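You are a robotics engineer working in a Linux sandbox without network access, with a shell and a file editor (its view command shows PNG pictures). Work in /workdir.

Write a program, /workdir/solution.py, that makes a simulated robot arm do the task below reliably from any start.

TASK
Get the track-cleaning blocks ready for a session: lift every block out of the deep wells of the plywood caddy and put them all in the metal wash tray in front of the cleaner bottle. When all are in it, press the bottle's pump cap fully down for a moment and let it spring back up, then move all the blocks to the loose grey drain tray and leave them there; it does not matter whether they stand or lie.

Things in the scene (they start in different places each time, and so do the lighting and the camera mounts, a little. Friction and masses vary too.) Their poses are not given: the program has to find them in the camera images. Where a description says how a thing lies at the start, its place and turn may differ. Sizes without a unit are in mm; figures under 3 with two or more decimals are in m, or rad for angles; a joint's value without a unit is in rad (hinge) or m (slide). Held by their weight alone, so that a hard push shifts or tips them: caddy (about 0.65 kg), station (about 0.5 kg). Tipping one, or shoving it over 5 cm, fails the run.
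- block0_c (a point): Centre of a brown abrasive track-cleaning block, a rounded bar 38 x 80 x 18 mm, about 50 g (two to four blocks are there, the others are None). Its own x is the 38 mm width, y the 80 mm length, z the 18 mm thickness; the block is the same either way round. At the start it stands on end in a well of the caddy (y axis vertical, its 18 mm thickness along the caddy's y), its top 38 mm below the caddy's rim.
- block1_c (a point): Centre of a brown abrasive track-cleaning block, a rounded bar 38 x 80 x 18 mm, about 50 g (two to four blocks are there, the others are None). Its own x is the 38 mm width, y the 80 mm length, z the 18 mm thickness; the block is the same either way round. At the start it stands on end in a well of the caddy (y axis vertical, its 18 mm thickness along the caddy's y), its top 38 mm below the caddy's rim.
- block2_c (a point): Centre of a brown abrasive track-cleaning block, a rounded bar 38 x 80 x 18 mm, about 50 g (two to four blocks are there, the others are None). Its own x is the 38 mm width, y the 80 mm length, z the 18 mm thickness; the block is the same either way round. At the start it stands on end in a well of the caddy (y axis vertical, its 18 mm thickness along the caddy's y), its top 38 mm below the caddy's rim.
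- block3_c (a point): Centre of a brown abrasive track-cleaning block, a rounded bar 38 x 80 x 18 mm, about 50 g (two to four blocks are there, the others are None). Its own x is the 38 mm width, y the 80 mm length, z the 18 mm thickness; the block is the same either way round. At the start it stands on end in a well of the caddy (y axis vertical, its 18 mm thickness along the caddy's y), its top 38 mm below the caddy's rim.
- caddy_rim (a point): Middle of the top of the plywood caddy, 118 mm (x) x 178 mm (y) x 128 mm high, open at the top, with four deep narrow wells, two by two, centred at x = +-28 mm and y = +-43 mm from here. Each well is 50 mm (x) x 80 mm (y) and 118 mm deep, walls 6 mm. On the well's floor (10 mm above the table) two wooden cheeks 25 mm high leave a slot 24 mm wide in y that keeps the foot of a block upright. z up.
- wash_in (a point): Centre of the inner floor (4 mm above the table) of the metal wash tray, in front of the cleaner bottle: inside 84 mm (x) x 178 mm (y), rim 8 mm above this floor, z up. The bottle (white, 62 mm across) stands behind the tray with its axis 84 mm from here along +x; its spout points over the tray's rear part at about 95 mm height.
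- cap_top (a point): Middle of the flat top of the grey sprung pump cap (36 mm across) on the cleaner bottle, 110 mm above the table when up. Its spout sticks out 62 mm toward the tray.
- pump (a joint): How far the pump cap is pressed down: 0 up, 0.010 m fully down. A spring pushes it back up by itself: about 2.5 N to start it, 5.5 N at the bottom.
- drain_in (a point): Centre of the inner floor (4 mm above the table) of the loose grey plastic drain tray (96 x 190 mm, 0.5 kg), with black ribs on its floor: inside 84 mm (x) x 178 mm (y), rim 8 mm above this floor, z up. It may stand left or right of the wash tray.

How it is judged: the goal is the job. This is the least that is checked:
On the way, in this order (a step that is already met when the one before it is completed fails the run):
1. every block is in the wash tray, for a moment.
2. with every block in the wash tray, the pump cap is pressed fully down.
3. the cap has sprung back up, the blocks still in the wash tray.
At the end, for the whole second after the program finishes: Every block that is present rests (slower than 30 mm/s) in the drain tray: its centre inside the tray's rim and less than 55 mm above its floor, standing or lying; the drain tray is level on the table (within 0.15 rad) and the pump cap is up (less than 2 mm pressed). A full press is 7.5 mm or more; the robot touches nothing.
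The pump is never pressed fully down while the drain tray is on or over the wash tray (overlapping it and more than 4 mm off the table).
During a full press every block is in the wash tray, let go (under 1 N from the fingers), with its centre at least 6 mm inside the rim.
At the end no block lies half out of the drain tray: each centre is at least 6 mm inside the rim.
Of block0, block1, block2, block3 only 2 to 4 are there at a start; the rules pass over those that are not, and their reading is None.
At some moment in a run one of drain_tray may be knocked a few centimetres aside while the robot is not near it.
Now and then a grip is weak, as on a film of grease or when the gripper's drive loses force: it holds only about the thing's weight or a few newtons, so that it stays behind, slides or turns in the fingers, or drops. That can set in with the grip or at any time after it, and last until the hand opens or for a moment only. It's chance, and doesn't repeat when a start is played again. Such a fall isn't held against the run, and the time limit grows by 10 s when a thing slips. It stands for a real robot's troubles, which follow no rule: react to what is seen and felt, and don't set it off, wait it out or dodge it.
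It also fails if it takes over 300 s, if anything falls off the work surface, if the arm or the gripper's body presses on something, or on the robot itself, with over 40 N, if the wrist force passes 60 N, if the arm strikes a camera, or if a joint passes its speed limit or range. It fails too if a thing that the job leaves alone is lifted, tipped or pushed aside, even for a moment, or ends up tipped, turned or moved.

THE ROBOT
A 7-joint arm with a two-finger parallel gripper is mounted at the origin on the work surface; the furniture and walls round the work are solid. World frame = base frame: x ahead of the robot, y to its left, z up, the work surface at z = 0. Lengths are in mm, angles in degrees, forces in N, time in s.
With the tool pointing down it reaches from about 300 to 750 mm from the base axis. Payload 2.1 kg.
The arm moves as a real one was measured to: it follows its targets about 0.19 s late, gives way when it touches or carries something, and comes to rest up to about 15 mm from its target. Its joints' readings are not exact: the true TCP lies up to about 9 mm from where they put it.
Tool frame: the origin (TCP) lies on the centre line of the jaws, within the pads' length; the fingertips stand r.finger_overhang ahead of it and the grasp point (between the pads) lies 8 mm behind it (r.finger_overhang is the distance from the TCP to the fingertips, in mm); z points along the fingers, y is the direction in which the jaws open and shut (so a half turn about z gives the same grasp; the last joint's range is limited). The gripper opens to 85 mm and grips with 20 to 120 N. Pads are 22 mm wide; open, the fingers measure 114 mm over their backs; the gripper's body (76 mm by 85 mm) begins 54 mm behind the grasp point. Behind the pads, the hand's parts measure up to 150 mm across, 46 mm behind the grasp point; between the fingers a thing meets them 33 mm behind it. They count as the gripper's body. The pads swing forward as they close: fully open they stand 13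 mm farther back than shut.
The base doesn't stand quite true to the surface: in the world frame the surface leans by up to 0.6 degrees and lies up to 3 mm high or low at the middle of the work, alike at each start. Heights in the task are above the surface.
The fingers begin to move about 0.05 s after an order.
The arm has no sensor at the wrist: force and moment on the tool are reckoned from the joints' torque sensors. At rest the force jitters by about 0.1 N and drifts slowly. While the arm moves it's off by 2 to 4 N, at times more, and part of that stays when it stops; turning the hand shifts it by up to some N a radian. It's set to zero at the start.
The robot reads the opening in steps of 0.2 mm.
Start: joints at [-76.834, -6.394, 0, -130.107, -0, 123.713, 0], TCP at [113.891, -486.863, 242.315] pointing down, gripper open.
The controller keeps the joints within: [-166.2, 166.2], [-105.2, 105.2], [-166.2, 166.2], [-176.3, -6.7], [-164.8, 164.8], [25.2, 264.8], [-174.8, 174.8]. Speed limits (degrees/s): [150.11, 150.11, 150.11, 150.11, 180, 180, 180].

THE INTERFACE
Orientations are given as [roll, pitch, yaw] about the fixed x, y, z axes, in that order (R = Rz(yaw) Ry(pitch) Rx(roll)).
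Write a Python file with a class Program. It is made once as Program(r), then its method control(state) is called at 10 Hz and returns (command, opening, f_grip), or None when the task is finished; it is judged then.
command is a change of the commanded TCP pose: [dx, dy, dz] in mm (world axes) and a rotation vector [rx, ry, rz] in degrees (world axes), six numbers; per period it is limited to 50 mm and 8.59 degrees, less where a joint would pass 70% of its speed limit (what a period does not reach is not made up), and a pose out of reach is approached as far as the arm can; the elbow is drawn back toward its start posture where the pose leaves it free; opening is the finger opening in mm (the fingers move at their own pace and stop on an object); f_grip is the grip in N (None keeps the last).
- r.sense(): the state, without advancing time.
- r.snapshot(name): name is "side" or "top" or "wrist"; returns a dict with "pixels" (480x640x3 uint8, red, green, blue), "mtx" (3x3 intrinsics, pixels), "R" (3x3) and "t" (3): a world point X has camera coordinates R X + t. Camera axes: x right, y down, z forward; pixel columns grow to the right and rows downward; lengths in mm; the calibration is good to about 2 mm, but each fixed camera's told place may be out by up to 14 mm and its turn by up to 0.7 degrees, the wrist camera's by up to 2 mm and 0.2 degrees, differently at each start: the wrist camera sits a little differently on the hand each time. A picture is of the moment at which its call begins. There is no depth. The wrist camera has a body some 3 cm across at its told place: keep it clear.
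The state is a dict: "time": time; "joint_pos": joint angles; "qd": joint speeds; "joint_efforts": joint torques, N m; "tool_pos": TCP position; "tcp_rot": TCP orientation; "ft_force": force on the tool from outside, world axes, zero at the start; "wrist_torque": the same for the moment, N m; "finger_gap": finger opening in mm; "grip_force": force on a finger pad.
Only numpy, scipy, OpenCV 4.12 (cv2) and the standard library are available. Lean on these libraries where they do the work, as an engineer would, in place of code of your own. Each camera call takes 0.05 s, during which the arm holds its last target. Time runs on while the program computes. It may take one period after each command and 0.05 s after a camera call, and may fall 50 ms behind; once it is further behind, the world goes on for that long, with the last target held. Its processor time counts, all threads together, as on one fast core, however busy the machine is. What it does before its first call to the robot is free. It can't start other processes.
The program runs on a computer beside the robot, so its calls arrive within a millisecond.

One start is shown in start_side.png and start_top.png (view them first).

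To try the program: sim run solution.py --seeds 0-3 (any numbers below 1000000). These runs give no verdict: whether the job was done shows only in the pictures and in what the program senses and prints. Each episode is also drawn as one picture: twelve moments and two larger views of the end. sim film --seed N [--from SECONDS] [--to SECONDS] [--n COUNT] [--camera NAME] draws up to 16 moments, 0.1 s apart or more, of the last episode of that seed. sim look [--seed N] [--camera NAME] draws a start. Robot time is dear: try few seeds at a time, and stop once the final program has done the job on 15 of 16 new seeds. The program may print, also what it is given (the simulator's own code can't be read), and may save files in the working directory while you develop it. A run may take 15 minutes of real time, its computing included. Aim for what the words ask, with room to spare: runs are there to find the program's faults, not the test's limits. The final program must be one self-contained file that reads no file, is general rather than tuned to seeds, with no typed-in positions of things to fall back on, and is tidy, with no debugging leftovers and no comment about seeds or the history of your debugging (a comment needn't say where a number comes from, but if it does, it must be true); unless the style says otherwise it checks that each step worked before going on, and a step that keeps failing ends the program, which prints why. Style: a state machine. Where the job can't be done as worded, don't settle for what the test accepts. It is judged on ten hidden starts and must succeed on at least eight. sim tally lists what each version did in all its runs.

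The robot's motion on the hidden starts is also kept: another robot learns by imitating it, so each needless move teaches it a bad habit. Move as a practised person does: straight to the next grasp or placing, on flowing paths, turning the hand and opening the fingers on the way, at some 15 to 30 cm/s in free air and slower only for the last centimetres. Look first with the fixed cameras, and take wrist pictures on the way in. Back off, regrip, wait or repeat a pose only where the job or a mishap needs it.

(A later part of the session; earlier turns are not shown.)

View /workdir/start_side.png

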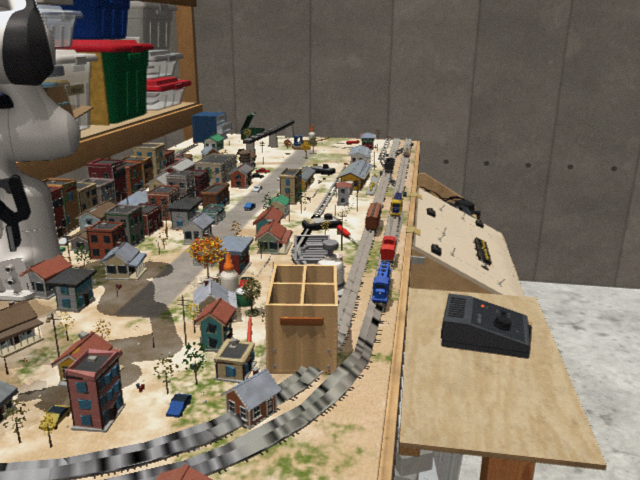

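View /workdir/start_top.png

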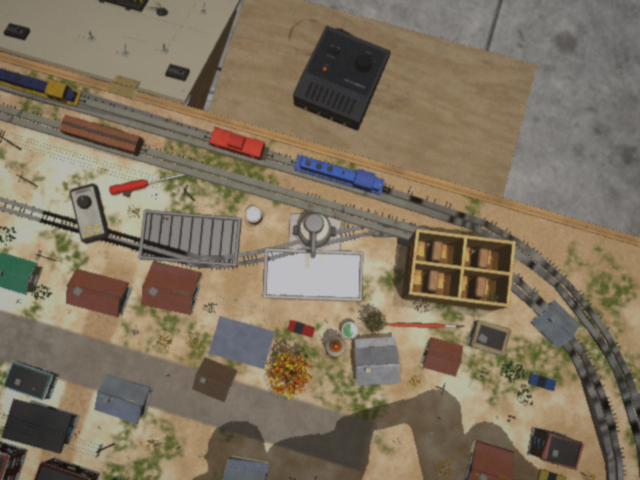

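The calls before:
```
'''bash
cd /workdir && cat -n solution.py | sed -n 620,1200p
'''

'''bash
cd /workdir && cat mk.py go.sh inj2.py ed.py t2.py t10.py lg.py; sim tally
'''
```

```text
   620	                        if over_caddy == (level > table + 25):
   621	                            blocks = [resting(x, y, level, rot_z(yaw) @ attitude) for yaw in range(0, 180, 20)]
   622	                            scores = [support(sights, b.points(np.zeros(4))) for b in blocks]
   623	                            guesses.append((max(scores), level, blocks[int(np.argmax(scores))]))
   624	        fits = []
   625	        for _, level, block in sorted(guesses, key=lambda g: -g[0])[:12]:
   626	            fits.append((*fit_block(sights, block, level, False), level))
   627	        found = []
   628	        for score, block, level in sorted(fits, key=lambda f: -f[0])[:5]:
   629	            tilted_score, tilted = fit_block(sights, block, level, True)
   630	            if tilted_score > 1.04 * score:
   631	                score, block = tilted_score / 1.04, tilted
   632	            points = block.points(np.zeros(4))
   633	            (seen, brown), loose = coverage(sights, points), spill(sights, points)
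   634	            debug("found", level, block.centre, block.axes[2], score, seen, brown, loose)
   635	            stacked = abs(level - table - 22) < 1
   636	            if seen > 0.35 and brown > 0.75 and loose < 0.5 and not self.is_mirage(block):
   637	                found.append((score * (1 - loose) * (0.9 if stacked else 1), block))
   638	        return self.adopt(max(found, key=lambda f: f[0])[1]) if found else None
   639	
   640	    def grasp(self, block):
   641	        """(merit, hand pose in the host's frame, opening, block's width between the jaws) of the best grasp."""
   642	        host = self.pose[block.host]
   643	        top = block.centre[2] + block.half_height()
   644	        if self.in_slot(block):
   645	            y = 0.4 * block.centre[1] + 0.6 * np.copysign(43, block.centre[1])
   646	            return 10.0, np.array([np.copysign(28, block.centre[0]), y, top, 0.0]), 18 + PLAY, 18.0
   647	        obstacles = to_local(host, self.obstacles(but=block))
   648	        length = block.axes[:, 1] * np.copysign(1, block.axes[2, 1])
   649	        options = []
   650	        for axis in (0, 2):
   651	            jaw, width = block.axes[:, axis], 2 * BLOCK_HALF[axis]
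   652	            heading = np.degrees(np.arctan2(jaw[1], jaw[0])) - 90
   653	            yaws = [a for a in heading + 180 * np.arange(-1, 3) if abs(a + host[3]) < 125]
   654	            depths = (17, 12) if block.half_height() > 15 else (13, 10)
   655	            for yaw, along, depth, play in grid(yaws, [0, -12, 12, -24, 24, 32], depths, [PLAY, PLAY + 4, 2 * PLAY]):
   656	                point = block.centre + along * length
   657	                surface = min(top, point[2] + np.min(BLOCK_HALF[::2] / (np.abs(block.axes[2, ::2]) + 1e-6)))
   658	                pose = np.array([*point[:2], surface - depth, yaw])
   659	                opening = width + play + 25 * abs(jaw[2])
   660	                room = clearance(pose, hand_boxes(opening), obstacles)
   661	                merit = (min(room, 2) + 0.05 * min(room, 8) + 0.1 * depth - 0.03 * abs(along) - 0.015 * abs(yaw) - 14 * jaw[2] ** 2
   662	                         - 20 * (abs(jaw[2]) > 0.7) + 0.1 * min(play, PLAY + 4 if block.stands() else 2 * PLAY) - 0.02 * width)
   663	                options.append((merit, pose, opening, width))
   664	        return max(options, key=lambda o: o[0])
   665	
   666	    def placing(self, block, width, tray, source):
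   667	        """The hand's pose in the tray's frame that sets the held block down, and the height to let go from."""
   668	        pose = self.pose[tray]
   669	        obstacles = to_local(pose, self.obstacles())
   670	        others = obstacles[(obstacles[:, 2] > LIP_Z + 5) & (np.abs(obstacles[:, :2]) < 200).all(1)]
   671	        corners = block.points(np.zeros(4))
   672	        low, high = corners.min(0), corners.max(0)
   673	        body, fingers = np.column_stack([low, high]).reshape(1, 6), hand_boxes(width + PLAY)
   674	        side = np.copysign(1, to_local(pose, source)[1])
   675	        x_row = -8.0 if tray == "wash" else 0.0
   676	        awkward = sum(not b.stands() for b in self.blocks if b.host != tray)
   677	        first = -70.0 if awkward else -(SPACING + 19) * (len(self.blocks) - 1) / 2 - 6
   678	        z = FLOOR_Z - low[2]
   679	        if block.stands():
   680	            placed = to_local(pose, np.vstack([np.empty((0, 3))] + [self.points(b, BLOCK_SKIN) for b in self.on_view(tray)]))
   681	            for y in side * np.arange(first, 72, 2):
   682	                hand = np.array([x_row - block.centre[0], y - block.centre[1], z, 0.0])
   683	                if (clearance(hand, body, placed) > (SPACING - 5 if awkward else SPACING) and clearance(hand, body, others) > 5
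   684	                        and clearance(hand, fingers, others) > 1):
   685	                    return hand, 0.0
   686	        options = []
   687	        for x, y, yaw in grid([x_row, -20, 20], span(70, 5), [0, -90, 90]):
   688	            hand = np.array([*([x, y] - (rot_z(yaw) @ block.centre)[:2]), z, yaw])
   689	            overhang = np.maximum(np.abs(to_world(hand, corners)[:, :2]).max(0) - TRAY_HALF + 4, 0).sum()
   690	            room = clearance(hand, body, others)
   691	            for lift in (0.0,) if block.stands() else (0.0, 10.0, 22.0):
   692	                if room > -1:
   693	                    reach = clearance(hand + [0, 0, lift, 0], fingers, others)
   694	                    merit = (min(room, 5) + 2 * min(reach, 4) - overhang * (2 if block.stands() else 0.3) - 0.2 * lift
   695	                             + 0.02 * side * y * (-1 if block.stands() else 1) - 0.005 * abs(yaw + pose[3]))
   696	                    options.append((merit, hand + [0, 0, lift, 0], lift))
   697	        for below in self.on_view(tray):
   698	            if not block.stands() and below.centre[2] < FLOOR_Z + 16:
   699	                lengthwise = [np.degrees(np.arctan2(b.axes[1, 1], b.axes[0, 1])) for b in (below, block)]
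   700	                yaw = (lengthwise[0] - lengthwise[1] + 90) % 180 - 90
   701	                hand = np.array([*(below.centre - rot_z(yaw) @ block.centre)[:2], below.centre[2] + below.half_height() - low[2], yaw])
   702	                if clearance(hand + [0, 0, 3, 0], body, others) > 0:
   703	                    options.append((2 * min(clearance(hand, fingers, others), 4) - 3, hand, 0.0))
   704	        return max(options, key=lambda o: o[0])[1:] if options else None
   705	
   706	
   707	# ---------------------------------------------------------------- the state machine
   708	
   709	class Failure(Exception):
   710	    """Ends the program, with the reason."""
   711	
   712	
   713	def debug(*a):
   714	    pass
   715	
   716	
   717	class Program:
   718	    """Each state is a generator that yields commands and returns the next state."""
   719	
   720	    def __init__(self, r):
   721	        self.r = r
   722	        self.arm = Arm(r)
   723	        self.scene = Scene()
   724	        self.state = self.survey
   725	        self.block = None  # the one being fetched or held
   726	        self.width = 0.0  # its size between the jaws
   727	        self.pumped = False
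   728	        self.cap_seen_up = False
   729	        self.from_top = {}  # poses as the top camera gave them
   730	        self.top_error = np.zeros(4)  # what the wrist camera adds to those
   731	        self.looks = Counter()  # wrist pictures taken of each thing
   732	        self.camera_slip = None  # how far the wrist camera sits from its told place, along the jaws
   733	        self.unconfirmed = []  # a block for each well that the wrist camera has not yet looked into
   734	        self.last_seen = None  # where to start looking for a lost block
   735	        self.setbacks = Counter()
   736	        self.machine = self.run()
   737	
   738	    def control(self, state):
   739	        self.arm.now = state
   740	        if state["time"] > TIME_LIMIT:
   741	            print("Stopped: out of time in state", self.state.__name__)
   742	            return None
   743	        return next(self.machine, None)
   744	
   745	    def run(self):
   746	        try:
   747	            while self.state:
   748	                debug("state", self.state.__name__)
   749	                self.state = yield from self.state()
   750	            print("Done: all", len(self.scene.blocks), "blocks are washed and in the drain tray.")
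   751	        except Failure as reason:
   752	            print("Stopped:", reason)
   753	
   754	    def setback(self, what):
   755	        print(f"{self.arm.now['time']:.1f} s: {what}")
   756	        self.setbacks[what] += 1
   757	        if self.setbacks[what] >= TRIES:
   758	            raise Failure(f"{what}, {TRIES} times")
   759	
   760	    # ------------------------------------------------------------ states
   761	
   762	    def survey(self):
   763	        """Finds the caddy, the trays and the filled wells with the top camera."""
   764	        scene = self.scene
   765	        self.first_view = view = View(self.r.snapshot("top"))
   766	        for name in ("caddy", "wash", "drain"):
   767	            self.from_top[name] = pose = locate(view, name, *WITHIN_REACH)
   768	            scene.pose[name] = pose.copy()
   769	            debug(name, pose, pose_score(view, name, pose))
   770	            if pose_score(view, name, pose) < 0.2:
   771	                raise Failure(f"the top camera does not show the {name}")
   772	        blocks = [Block("caddy", np.array([x, y, WELL_FLOOR_Z + 40]), STANDING) for x, y in WELLS]
   773	        hues = np.array([self.top_hue(view, b) for b in blocks])
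   774	        self.hue_from_top = hues[np.argsort(np.linalg.norm((hues - BROWN) * [1, 3], axis=1))[:2]].mean(0)
   775	        scene.blocks = [b for b, hue in zip(blocks, hues) if np.linalg.norm(hue - self.hue_from_top) < 0.06]
   776	        self.unconfirmed = blocks
   777	        debug(hues.ravel(), len(scene.blocks))
   778	        if len(scene.blocks) < 2:
   779	            raise Failure("fewer than two blocks show in the caddy")
   780	        yield self.arm.command()
   781	        return self.choose
   782	
   783	    def choose(self):
   784	        """Decides what comes next."""
   785	        scene = self.scene
   786	        yield from ()
   787	        if any(b.lost for b in scene.blocks):
   788	            return self.search
   789	        if self.holding():
   790	            return self.carry
   791	        goal = scene.pose[self.tray()]
   792	        waiting = [b for b in scene.blocks if b.host != self.tray()]
   793	        if not waiting:
   794	            return self.inspect if self.pumped else self.pump
   795	        waiting.sort(key=lambda b: (b.host == "caddy" and scene.in_slot(b), not b.stands(), np.linalg.norm(scene.centre(b) - goal[:3])))
   796	        self.block = next((b for b in waiting if scene.grasp(b)[0] > 0), None) or max(waiting, key=lambda b: scene.grasp(b)[0])
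   797	        return self.reach
   798	
   799	    def reach(self):
   800	        """Brings the open hand to just above the block, looking on the way in."""
   801	        scene, block = self.scene, self.block
   802	        _, hand, opening, self.width = scene.grasp(block)
   803	        planned_for = block.centre.copy()
   804	        # The fingers go deepest in the middle of a well, so there they follow the block only part of the way.
   805	        follow = np.array([0.5, 0.3, 0] if scene.in_slot(block) else [1, 1, 0])
   806	        self.grasp_pose = lambda: self.world(block.host, hand + [*(follow * (block.centre - planned_for)), 0])
   807	
   808	        def look():
   809	            view = self.wrist()
   810	            self.refine(block.host, view)
   811	            if self.pumped and not self.cap_seen_up and not self.check_cap(view):
   812	                return False
   813	            if self.looks["caddy"] < 2:
   814	                return True
   815	            if block.host == "caddy" and not self.count_wells(view):
   816	                return False
   817	            block.lost = scene.hue is not BROWN and scene.check([view], block, 0.4 if scene.in_slot(block) else 0.6) is False
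   818	            return not block.lost
   819	
   820	        above = scene.centre(block)[2] + block.half_height() + (9 if scene.in_slot(block) else 2) - self.grasp_pose()[2]
   821	        if self.looks["caddy"]:
   822	            way = dict(looks=(110, None), clear=160 if block.host == "caddy" else 0)
   823	        else:
   824	            way = dict(looks=(90, 60, None), clear=225)
   825	        arrived = yield from self.travel(lambda: self.grasp_pose() + [0, 0, above, 0], opening, look, **way)
   826	        if arrived:
   827	            return self.grip
   828	        if block.lost or self.bumped:
   829	            self.lose(block, "the hand met something on its way to a block" if self.bumped else "a block is not where it was")
   830	        return self.choose
   831	
   832	    def grip(self):
   833	        """Lowers the fingers round the block and closes them."""
   834	        scene, arm, block = self.scene, self.arm, self.block
   835	        in_slot = scene.in_slot(block)
   836	        level = self.grasp_pose()[2]
   837	        if in_slot:
   838	            self.refine("caddy", self.wrist())
   839	            yield from self.lower(self.grasp_pose, level - 16, TOUCH, centred=True)
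   840	            arm.opening = self.width + 2
   841	            yield from self.lower(self.grasp_pose, arm.pose()[2] - 4.5, TOUCH + 2, least=3, keep_zero=True, yielding=True)
   842	        else:
   843	            yield from self.lower(self.grasp_pose, level + 5, TOUCH, centred=True, speed=1.4 * CREEP)
   844	        arm.stop([2])
   845	        arm.opening = 0.0
   846	        if self.pumped:
   847	            self.watch_drain()
   848	        for _ in range(8):
   849	            gap = arm.now["finger_gap"]
   850	            yield arm.command(free=(0, 0, 0))
   851	            if abs(arm.now["finger_gap"] - gap) < 0.7 and gap < self.width + 2:
   852	                break
   853	        debug("grip", arm.pose() - self.grasp_pose(), arm.now["finger_gap"])
   854	        if not -6 < arm.now["finger_gap"] - self.width < 8:
   855	            arm.opening = self.width + PLAY
   856	            self.setback("the fingers missed the block")
   857	            block.misses += 1
   858	            if block.misses % 2 == 0:
   859	                block.lost, self.last_seen = True, scene.centre(block)
   860	                if block.host == "table":
   861	                    scene.mirages.append(self.last_seen)
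   862	            yield from self.pause(2)
   863	            return self.choose
   864	        scene.pose["hand"] = arm.pose()
   865	        held = block.moved_to("hand", scene.pose[block.host], arm.pose())
   866	        jaw = held.axes[:, np.abs(held.axes[1]).argmax()]
< truncated lines 248-334 >
... if self.all_there([view], "drain", strict=True) else self.choose
   954	
   955	    def search(self):
   956	        """Looks for the lost blocks from two sides, first where they were last seen, then farther afield."""
   957	        scene = self.scene
   958	        for spot in self.search_spots():
   959	            views, pose = [], self.look_pose(spot, 265)
   960	            side = np.copysign(35, self.arm.ref[1] - pose[1])
   961	            for y in (side, -side):
   962	                yield from self.travel(lambda: pose + [0, y, 0, 0], 0.0 if self.holding() else 60.0, end_speed=0)
   963	                yield from self.pause(2)
   964	                views.append(self.wrist())
   965	            if self.block and self.block.host == "hand" and not self.holding():
   966	                self.dropped()
   967	            for name in ("caddy", "wash", "drain"):
   968	                if np.linalg.norm(scene.pose[name][:2] - spot[:2]) < 130:
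   969	                    self.refine(name, views[-1], afresh=True)
   970	            for block in scene.on_view():
   971	                if np.linalg.norm(scene.centre(block)[:2] - spot[:2]) < 150:
   972	                    block.lost = scene.check(views, block) is False
   973	            for block in [b for b in scene.blocks if b.lost]:
   974	                found = scene.find_block(views)
   975	                if found is None:
   976	                    break
   977	                block.host, block.centre, block.axes, block.lost = found.host, found.centre, found.axes, False
   978	                debug("adopted", block.host, block.centre, block.axes[2])
   979	            if not any(b.lost for b in scene.blocks):
   980	                return self.choose
   981	        raise Failure("a block is nowhere to be seen")
   982	
   983	    # ------------------------------------------------------------ looking
   984	
   985	    def wrist(self):
   986	        """A wrist picture with the fingers and the held block blanked."""
   987	        view, now = View(self.r.snapshot("wrist")), self.arm.now
   988	        view.turn(Arm.SKEW.as_matrix(), now["tool_pos"])
   989	        axes = self.arm.rotation().as_matrix() * [1, -1, -1]
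   990	        tips = now["tool_pos"] - self.r.finger_overhang * axes[:, 2]
   991	        if self.camera_slip is None:
   992	            self.camera_slip = finger_midline(view, tips, axes)
   993	            debug("slip", self.camera_slip)
   994	        view.eye -= self.camera_slip * axes[:, 1]
   995	        light, warm, _ = cv2.split(view.image)
   996	        hand = view.mask(*[grid(*box.reshape(3, 2)) @ axes.T + tips for box in hand_boxes(now["finger_gap"])[:-2]], grow=5)
   997	        hand &= (light < 3.3) | (light < 4.6) & (warm < 0.2)
   998	        if self.holding():
   999	            hand |= view.mask(self.block.points(np.zeros(4)) @ axes.T + tips, grow=10)
  1000	        view.image[cv2.dilate(hand.astype(np.uint8), np.ones((7, 7))) > 0] = np.nan
  1001	        return view
  1002	
  1003	    def top_hue(self, view, block):
  1004	        """The hue where the top of a block in a well would show."""
  1005	        patch = grid(span(6, 1.5), span(5, 1), [BLOCK_HALF[1]]) + block.centre
  1006	        patch[:, 0] += 8 * np.sign(block.centre[0] - to_local(self.scene.pose["caddy"], view.eye)[0])
  1007	        hues = view.sample(to_world(self.scene.pose["caddy"], patch)[None])[0, :, 1:]
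  1008	        return np.median(hues, 0)
  1009	
  1010	    def refine(self, name, view, afresh=False):
  1011	        """Improves the pose of the caddy or a tray from a wrist picture; afresh allows for its having moved."""
  1012	        scene, new = self.scene, self.looks[name] < 2
  1013	        if name == "table":
  1014	            return
  1015	        self.looks[name] += 1
  1016	        z_weight = 30.0 if name != "caddy" else 0.5 if new else 10.0
  1017	        poses = [polish(view, name, scene.pose[name], z_weight)]
  1018	        if name == "drain" and (new or afresh):
  1019	            poses.append(polish(view, name, sweep(view, name, scene.pose[name], (50, 50), 16), z_weight))
  1020	        elif name == "caddy" and new:
  1021	            poses.append(polish(view, name, scan(view, name, self.from_top[name], 45), z_weight))
  1022	        elif new or afresh:
  1023	            poses.append(polish(view, name, scan(view, name, scene.pose[name], 15), z_weight))
  1024	        scores = [pose_score(view, name, pose) for pose in poses]
  1025	        pose = poses[-1] if scores[-1] > scores[0] + 0.03 else poses[0]
  1026	        debug("refine", name, pose, *scores, self.arm.pose()[2])
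  1027	        if max(scores) < 0.1:
  1028	            return
  1029	        scene.pose[name] = pose
  1030	        if new and name != "drain":
  1031	            # The top camera's error is much the same for everything that it has placed.
  1032	            self.top_error = (pose - self.from_top[name]) * [1, 1, 1, 0]
  1033	            scene.pose["table"][2] = pose[2]
  1034	            for other in self.from_top:
  1035	                if not self.looks[other]:
  1036	                    scene.pose[other] = self.from_top[other] + self.top_error
  1037	
  1038	    def count_wells(self, view):
  1039	        """Learns the blocks' hue and corrects the top camera's count of the blocks; False if the one being fetched is not there."""
  1040	        scene = self.scene
  1041	        if scene.hue is BROWN:
  1042	            plywood = np.nanmedian(view.image[view.mask(to_world(scene.pose["caddy"], CADDY_RIM))][::7, 2])
  1043	            hues = [hue for hue in (self.top_hue(view, b) for b in scene.blocks) if hue[0] > 0.3 and hue[1] > plywood + 0.05]
  1044	            debug("hue", plywood, *hues)
  1045	            if not hues:
  1046	                return True
  1047	            scene.hue = np.mean(hues, 0)
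  1048	        for block in list(self.unconfirmed):
  1049	            there = scene.check([view], block, 0.2 if block in scene.blocks else 0.8)
  1050	            if there or there is False and (block not in scene.blocks or len(scene.blocks) > 2):
  1051	                self.unconfirmed.remove(block)
  1052	                if there != (block in scene.blocks):
  1053	                    debug("RECOUNT", there, block.centre)
  1054	                    (scene.blocks.append if there else scene.blocks.remove)(block)
  1055	        return self.block in scene.blocks
  1056	
  1057	    def check_cap(self, view):
  1058	        """False, and the cap is to be pressed again, if the picture shows that it has stayed down."""
  1059	        drops = np.arange(-4.0, STROKE + 6)
  1060	        scores = edge_scores(view, CAP_SKIRT, self.scene.pose["wash"] - np.outer(drops, [0, 0, 1, 0]), 0.8)
  1061	        debug("cap", drops[scores.argmax()], scores.max(), scores[drops <= 7].max())
  1062	        self.pumped = self.cap_seen_up = scores[drops <= 7].max() > 0.1 or scores[drops > 7].max() < 0.3
  1063	        if not self.pumped:
  1064	            self.setback("the cap has not sprung back")
  1065	        return self.pumped
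  1066	
  1067	    def watch_drain(self):
  1068	        """Follows the drain tray with the top camera, as it may get knocked aside."""
  1069	        view, old = View(self.r.snapshot("top")), self.from_top["drain"]
  1070	        new = locate(view, "drain", old, (70, 70), 20)
  1071	        debug("top drain", new - old, pose_score(view, "drain", new), pose_score(view, "drain", old))
  1072	        if pose_score(view, "drain", new) > max(pose_score(view, "drain", old) + 0.08, 0.2):
  1073	            self.from_top["drain"], self.scene.pose["drain"] = new, new + self.top_error
  1074	
  1075	    def all_there(self, views, tray, strict=False):
  1076	        """Checks the blocks in a tray; those that have moved are marked as lost."""
  1077	        for block in self.scene.on_view(tray):
  1078	            verdict = self.scene.check(views, block)
  1079	            if verdict is False or strict and verdict is None:
  1080	                self.lose(block, f"a block has moved in the {tray} tray")
  1081	        return not any(b.lost for b in self.scene.blocks)
  1082	
  1083	    def look_pose(self, spot, height):
  1084	        """A pose of the hand that puts its camera nearly over spot."""
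  1085	        xy = spot[:2] + [55, 0]
  1086	        return np.array([*(xy * np.clip(np.linalg.norm(xy), 380, 720) / np.linalg.norm(xy)), height, 0.0])
  1087	
  1088	    def search_spots(self):
  1089	        yield self.last_seen
  1090	        for name in sorted(("caddy", "wash", "drain"), key=lambda n: np.linalg.norm(self.scene.pose[n][:2] - self.last_seen[:2])):
  1091	            yield from self.new_brown_spots()
  1092	            yield self.scene.pose[name][:3]
  1093	        yield from self.new_brown_spots()
  1094	
  1095	    def new_brown_spots(self):
  1096	        """Where the top camera shows brown that was not there at the start and is no known block."""
  1097	        scene, view = self.scene, View(self.r.snapshot("top"))
  1098	        view.eye = view.eye + self.top_error[:3]
  1099	        evidence = view.brownness(self.hue_from_top)
  1100	        evidence[np.abs(view.image - self.first_view.image).sum(2) < 0.15] = 0
  1101	        evidence[view.mask(*[scene.points(b) for b in scene.on_view()], grow=4)] = 0
  1102	        spots = [view.point_at(pixel, 20) for pixel in brown_spots(evidence, 4, 3.5)]
  1103	        debug("spots", *spots)
  1104	        return [s for s in spots if 280 < np.linalg.norm(s[:2]) < 850][:1]
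  1105	
  1106	    # ------------------------------------------------------------ bookkeeping
  1107	
  1108	    def tray(self):
  1109	        return "drain" if self.pumped else "wash"
  1110	
  1111	    def world(self, host, pose):
  1112	        frame = self.scene.pose[host]
  1113	        return np.array([*to_world(frame, pose[:3]), frame[3] + pose[3]])
  1114	
  1115	    def holding(self):
  1116	        return self.block is not None and self.block.host == "hand" and self.arm.now["finger_gap"] > self.width - 7
  1117	
  1118	    def lose(self, block, why):
  1119	        block.lost = True
  1120	        self.last_seen = self.scene.centre(block)
  1121	        self.setback(why)
  1122	
  1123	    def dropped(self):
  1124	        self.scene.pose["hand"] = self.arm.pose()
  1125	        self.lose(self.block, "the block slipped out of the fingers")
  1126	        self.block = None
  1127	        return self.choose
  1128	
  1129	    # ------------------------------------------------------------ moving
  1130	
  1131	    def pause(self, periods):
  1132	        for _ in range(periods):
  1133	            yield self.arm.command(free=(1, 1, 0))
  1134	
  1135	    def back_off(self, height=40):
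  1136	        for step in np.diff(height * np.sin(np.linspace(0, np.pi / 2, 5)) ** 2):
  1137	            self.arm.ref[2] += step
  1138	            yield self.arm.command()
  1139	
  1140	    def travel(self, aim, opening, look=None, looks=(), clear=0, end_speed=CREEP):
  1141	        """Moves over everything to aim(), which may change on the way, turning and setting the fingers once clear.
  1142	
  1143	        look() is called once for each of looks: on coming within that distance of the goal, or for None at
  1144	        the last moment. Returns False, early, if look() does, if the hand meets something or loses its block.
  1145	        """
  1146	        arm, scene = self.arm, self.scene
  1147	        start, goal, loaded = arm.ref.copy(), aim(), self.holding()
  1148	        hang = -self.block.points(np.zeros(4))[:, 2].min() if loaded else 0.0
  1149	        leave = max(scene.safe_height(start, start, 60) + hang, start[2])
  1150	        arrive = max(scene.safe_height(goal, goal, 60) + hang, clear, goal[2])
  1151	        crest = max(scene.safe_height(start, goal, 60) + hang + 12, leave, arrive)
  1152	        if min(start[2], goal[2]) < crest:
  1153	            crest += min(0.12 * np.linalg.norm(goal[:2] - start[:2]), 25)
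  1154	        s, path, curve_from, curve_to = arch(start[:3], leave - start[2], goal[:3], arrive - goal[2], crest)
  1155	        limits = speed_limits(s, path, end_speed)
  1156	        turning = max(0.85 * (curve_to - curve_from), 1.0)
  1157	        turn_limit = turning * 50 / (abs(goal[3] - start[3]) + 1e-6)
  1158	        done, speed, shift, next_look = 0.0, 0.0, np.zeros(4), 0.0
  1159	        zero, self.bumped = arm.now["ft_force"], False
  1160	        while done < s[-1]:
  1161	            if np.linalg.norm(arm.now["ft_force"] - zero) > BUMP and done > 30:
  1162	                self.bumped = True
  1163	                arm.stop()
  1164	                return False
  1165	            zero = zero + 0.2 * (arm.now["ft_force"] - zero)
  1166	            if loaded and not self.holding():
  1167	                return False
  1168	            if arm.pose()[2] > leave - 10 or done > curve_to:
  1169	                arm.opening = opening
  1170	            distance = np.linalg.norm(arm.pose()[:2] - goal[:2])
  1171	            due = looks and (done > s[-1] - 22 if looks[0] is None else distance < looks[0] or done > curve_to + 20)
  1172	            if due and done > curve_from + 25 and arm.now["time"] >= next_look:
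  1173	                looks, next_look = looks[1:], arm.now["time"] + 0.3
  1174	                if not look():
  1175	                    return False
  1176	            dt = arm.period()
  1177	            speed = min(speed + SPEED_UP * dt, max(np.interp(done + 0.6 * speed * dt, s, limits), CREEP))
  1178	            if curve_from < done + speed * dt < curve_from + turning:
  1179	                speed = min(speed, max(turn_limit, 15))
  1180	            done += speed * dt
  1181	            share = np.clip((done - curve_from) / turning, 0, 1)
  1182	            share = share * share * (3 - 2 * share)
  1183	            shift += np.clip(0.6 * (aim() - goal - shift), -12, 12)
  1184	            arm.ref = np.array([*(np.interp(done, s, c) for c in path.T), start[3] + (goal[3] - start[3]) * share]) + shift * share
  1185	            yield arm.command()
  1186	        return True
  1187	
  1188	    def lower(self, aim, lowest, force, least=0, keep_zero=False, yielding=False, centred=False, speed=CREEP):
  1189	        """Creeps down over aim() until the hand is pushed back with force (True) or is at lowest (False)."""
  1190	        arm = self.arm
  1191	        if not keep_zero:
  1192	            self.zero = np.median(arm.forces, 0)
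  1193	        for tick in range(40):
  1194	            push = arm.now["ft_force"] - self.zero
  1195	            if tick >= least and (push[2] > force or arm.pose()[2] <= lowest):
  1196	                return push[2] > force
  1197	            if yielding and push[2] > 2:
  1198	                arm.bias[:2] += 0.5 * push[:2]
  1199	            arm.ref[[0, 1, 3]] += 0.7 * (aim() - arm.ref)[[0, 1, 3]]
  1200	            aside = abs(to_local(aim(), arm.pose()[:3])[1]) if centred else 0.0
```

```text
# builds dev.py: the solution plus a recorder (and optional fault injection)
import sys
s=open('/workdir/solution.py').read()
s+='''

import pickle as _pk, glob as _gl, os as _os
np.set_printoptions(precision=2,suppress=True,linewidth=200)
_cur=[None]
def debug(*a): print('  %.1f'%_cur[0].sense()['time'],*['%.2f'%x if isinstance(x,(float,np.floating)) else x for x in a])
class _R:
    def __init__(s,r):
        s.r=r; s.finger_overhang=r.finger_overhang; s.owner=None; _cur[0]=r
        k=len(_gl.glob('/workdir/d/run*.pkl'))
        while True:
            try: s.f=open('/workdir/d/run%03d.pkl'%k,'xb'); break
            except FileExistsError: k+=1
        print('record',k)
    def sense(s): return s.r.sense()
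    def put(s,x): _pk.dump(x,s.f); s.f.flush()
    def snapshot(s,n):
        st=s.r.sense(); p=s.r.snapshot(n); sc=s.owner.scene
        s.put(('pic',n,st,p,{k:np.copy(v) for k,v in sc.pose.items()},s.owner.nm(),[(b.host,b.centre.copy(),b.axes.copy(),b.lost) for b in sc.blocks],sc.hue)); return p
_P=Program
class Program(_P):
    def __init__(s,r):
        s._r=_R(r); s._r.owner=s; super().__init__(s._r)
    def nm(s): return getattr(s.state,'__name__',None)
    def hook(s,st,out): return out
    def control(s,st):
        try: out=super().control(st)
        except Exception:
            import traceback; print(traceback.format_exc()); out=None
        if out is not None: out=s.hook(st,out)
        s._r.put(('log',st,s.arm.ref.copy(),s.arm.bias.copy(),s.arm.opening,s.nm(),s.arm.sent.copy(),s.arm.trail[-1][0]))
        if out is None: s._r.snapshot('top')
        return out
'''
if len(sys.argv)>1: s+=open(sys.argv[1]).read()
open('/workdir/dev.py','w').write(s)
#!/bin/bash
# usage: go.sh seeds [inject]
cd /workdir; python3 mk.py $2; sim run dev.py --seeds $1 > out.txt; cat out.txt >> all.txt
grep -v -E "state |refine |check |placing|top drain|[0-9] (caddy|wash|drain) \[|drawn| slip | hue | cap | set \[| found" out.txt
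_rng=np.random.default_rng()
_plan=dict(n=int(_rng.integers(0,5)),dt=float(_rng.uniform(0.9,2.8)),k=-1,t0=None,prev=None)
def _h(s,st,out):
    p=_plan
    if s.nm()=='carry' and p['prev']!='carry':
        p['k']+=1
        if p['k']==0: p['n']=int(_rng.integers(0,2*len(s.scene.blocks)))
        if p['k']==p['n']: p['t0']=st['time']+p['dt']; print('INJECT carry',p['k'],'at %.1f'%p['t0'])
    p['prev']=s.nm()
    if p['t0'] and p['t0']<=st['time']<p['t0']+.15: return out[0],s.width+4,out[2]
    return out
Program.hook=_h
def edit(pairs,f='/workdir/solution.py'):
    s=open(f).read()
    for a,b in pairs:
        if isinstance(a,tuple):
            i=s.index(a[0]);j=s.index(a[1],i);s=s[:i]+b+s[j:]
        else:
            assert s.count(a)==1,(s.count(a),a);s=s.replace(a,b)
    open(f,'w').write(s)
from t10 import *
L,P=load(int(sys.argv[1])); ims=[]
if len(sys.argv)<3:
    print([(i,round(p[1]['time'],1),p[0][0],p[4]) for i,p in enumerate(P)]); sys.exit()
for i in eval(sys.argv[2]):
    if isinstance(i,float): i=int(np.argmin([abs(p[1]['time']-i) for p in P]))
    if i>=len(P) or i<-len(P):break
    i%=len(P)
    n,st,p,_,nm,bl0,_=P[i]; im=p['pixels'][:,:,::-1].copy()
    _,_,_,pose,_,bl,hue=P[min(i+1,len(P)-1)]
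    if n=='wrist':
        sc=scene(pose,bl0,hue);held=[b for b,x in zip(sc.blocks,bl0) if b.host=='hand' and not x[3]];v=mkview(0,st,p,held[0] if held else None);sc.sights([v])
        for k in ('caddy','wash','drain'):
            q=pose[k]
            for u in v.project(to_world(q,model_edges(k,to_local(q,v.eye))[:,:3])): cv2.circle(im,tuple(np.clip(u,-9999,9999).round().astype(int).tolist()),1,(0,0,255),-1)
        for h,c,a,lost in bl:
            if h!='hand': cv2.polylines(im,[v.hull(Block(h,c,a).points(pose[h])).round().astype(np.int32)],True,(255,0,255) if lost else (0,255,0),1)
    cv2.putText(im,'%d %.1f %s'%(i,st['time'],nm),(5,20),0,.6,(255,255,0),2); ims.append(im)
    if len(sys.argv)>3: ims.append(cv2.cvtColor((v.evidence*127+128).astype(np.uint8),8) if n=='wrist' else im*0)
sheet(ims,3 if len(sys.argv)<4 else 4,f=1 if len(sys.argv)<4 else .75)
from ld import *
import solution as S,sys,types
from solution import *
np.set_printoptions(precision=2)
rec=[]
S.debug=lambda *a: rec.append(a)
def mkview(k,st,p,held):
    pr=Program.__new__(Program);pr.r=types.SimpleNamespace(snapshot=lambda n:p,finger_overhang=11.,sense=lambda:st);pr.arm=Arm(pr.r);pr.camera_slip=None;pr.block=held;pr.width=18
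    return pr.wrist()
SK=Arm.SKEW
def scene(pose,bl,hue):
    sc=Scene();sc.pose=pose;sc.hue=hue;sc.blocks=[Block(h,c.copy(),a,False) for h,c,a,l in bl];return sc
if __name__=='__main__':
 for k in eval(sys.argv[1]):
  L,P=load(k);Arm.SKEW=SK if k>=17 else Rotation.identity();R={'caddy':[],'wash':[],'drain':[]};neg=[]
  for i,(n,st,p,pose,nm,bl,hue) in enumerate(P[:-1]):
    if n!='wrist' or i<3 or (k==18 and st['time']>40):continue
    sc=scene(P[i+1][3],bl,P[-1][6]);held=[b for b in sc.blocks if b.host=='hand'];v=mkview(k,st,p,held[0] if held else None)
    for b in sc.on_view():
        if np.linalg.norm(sc.centre(b)[:2]-st['tool_pos'][:2])>130 or np.allclose(pose[b.host],sc.pose[b.host]):continue
        r=sc.check([v],b);a=rec[-1]
        if r is not None:R[b.host].append((a[5],a[6],i))
        if b.host!='caddy':
            b2=Block(b.host,b.centre+[0,20,0],b.axes);sc.blocks[sc.blocks.index(b)]=b2;r=sc.check([v],b2);sc.blocks[sc.blocks.index(b2)]=b
            if r is not None:neg.append(r)
  print(k,*['%s n%d brown %.2f(#%d) spill %.2f(#%d)'%(h,len(r),min(r)[0],min(r)[2],max(x[1] for x in r),max(r,key=lambda x:x[1])[2]) for h,r in R.items() if r],'shifted accepted %d/%d'%(sum(neg),len(neg)))
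from ld import *
import sys
L,P=load(int(sys.argv[1]))
T=np.array([l[6] for l in L]);Rf=np.array([l[1] for l in L])
for a,b in eval(sys.argv[2]):
  for st,ref,bias,op,nm,sent,tt in L:
    due=np.array([np.interp(st['time']-.285,T,c) for c in Rf.T]);p=st['tool_pos']-[0,0,11]
    if a<=st['time']<=b: print('%.2f'%st['time'],nm,ref[:3],'pos',p,'e',p-due[:3],'b',bias[:3],'c',sent[:3]-ref[:3],'rot',(st['tcp_rot']+[0,180,180-due[3]])%360-180,'F',st['ft_force'],'g %.1f'%st['finger_gap'],'%.0f'%st['grip_force'])
  print()
version 1, cap.py: 8 runs, on seeds 0-7; peak wrist force 0 N, highest fall 0 mm, largest shift of a thing to be left alone 0 mm
version 2, e1.py: 1 runs, on seeds 7; peak wrist force 1 N, highest fall 0 mm, largest shift of a thing to be left alone 0 mm
version 3, dev.py: 1 runs, on seeds 7; peak wrist force 52 N, highest fall 7 mm, largest shift of a thing to be left alone 2 mm
version 4, dev.py: 2 runs, on seeds 6-7; peak wrist force 26 N, highest fall 15 mm, largest shift of a thing to be left alone 0 mm
version 5, dev.py: 1 runs, on seeds 7; peak wrist force 13 N, highest fall 0 mm, largest shift of a thing to be left alone 1 mm
version 6, dev.py: 1 runs, on seeds 7; peak wrist force 12 N, highest fall 0 mm, largest shift of a thing to be left alone 1 mm
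version 7, dev.py: 4 runs, on seeds 0-3; peak wrist force 34 N, highest fall 0 mm, largest shift of a thing to be left alone 8 mm
version 8, dev.py: 4 runs, on seeds 1,3-5; peak wrist force 15 N, highest fall 0 mm, largest shift of a thing to be left alone 33 mm
version 9, dev.py: 1 runs, on seeds 1; peak wrist force 8 N, highest fall 0 mm, largest shift of a thing to be left alone 6 mm
version 10, dev.py: 4 runs, on seeds 1,3-4,6; peak wrist force 16 N, highest fall 0 mm, largest shift of a thing to be left alone 0 mm
version 11, dev.py: 6 runs, on seeds 8-13; peak wrist force 31 N, highest fall 8 mm, largest shift of a thing to be left alone 1 mm
version 12, dev.py: 6 runs, on seeds 14-19; peak wrist force 16 N, highest fall 113 mm, largest shift of a thing to be left alone 40 mm
The program as it stands hasn't run.
```

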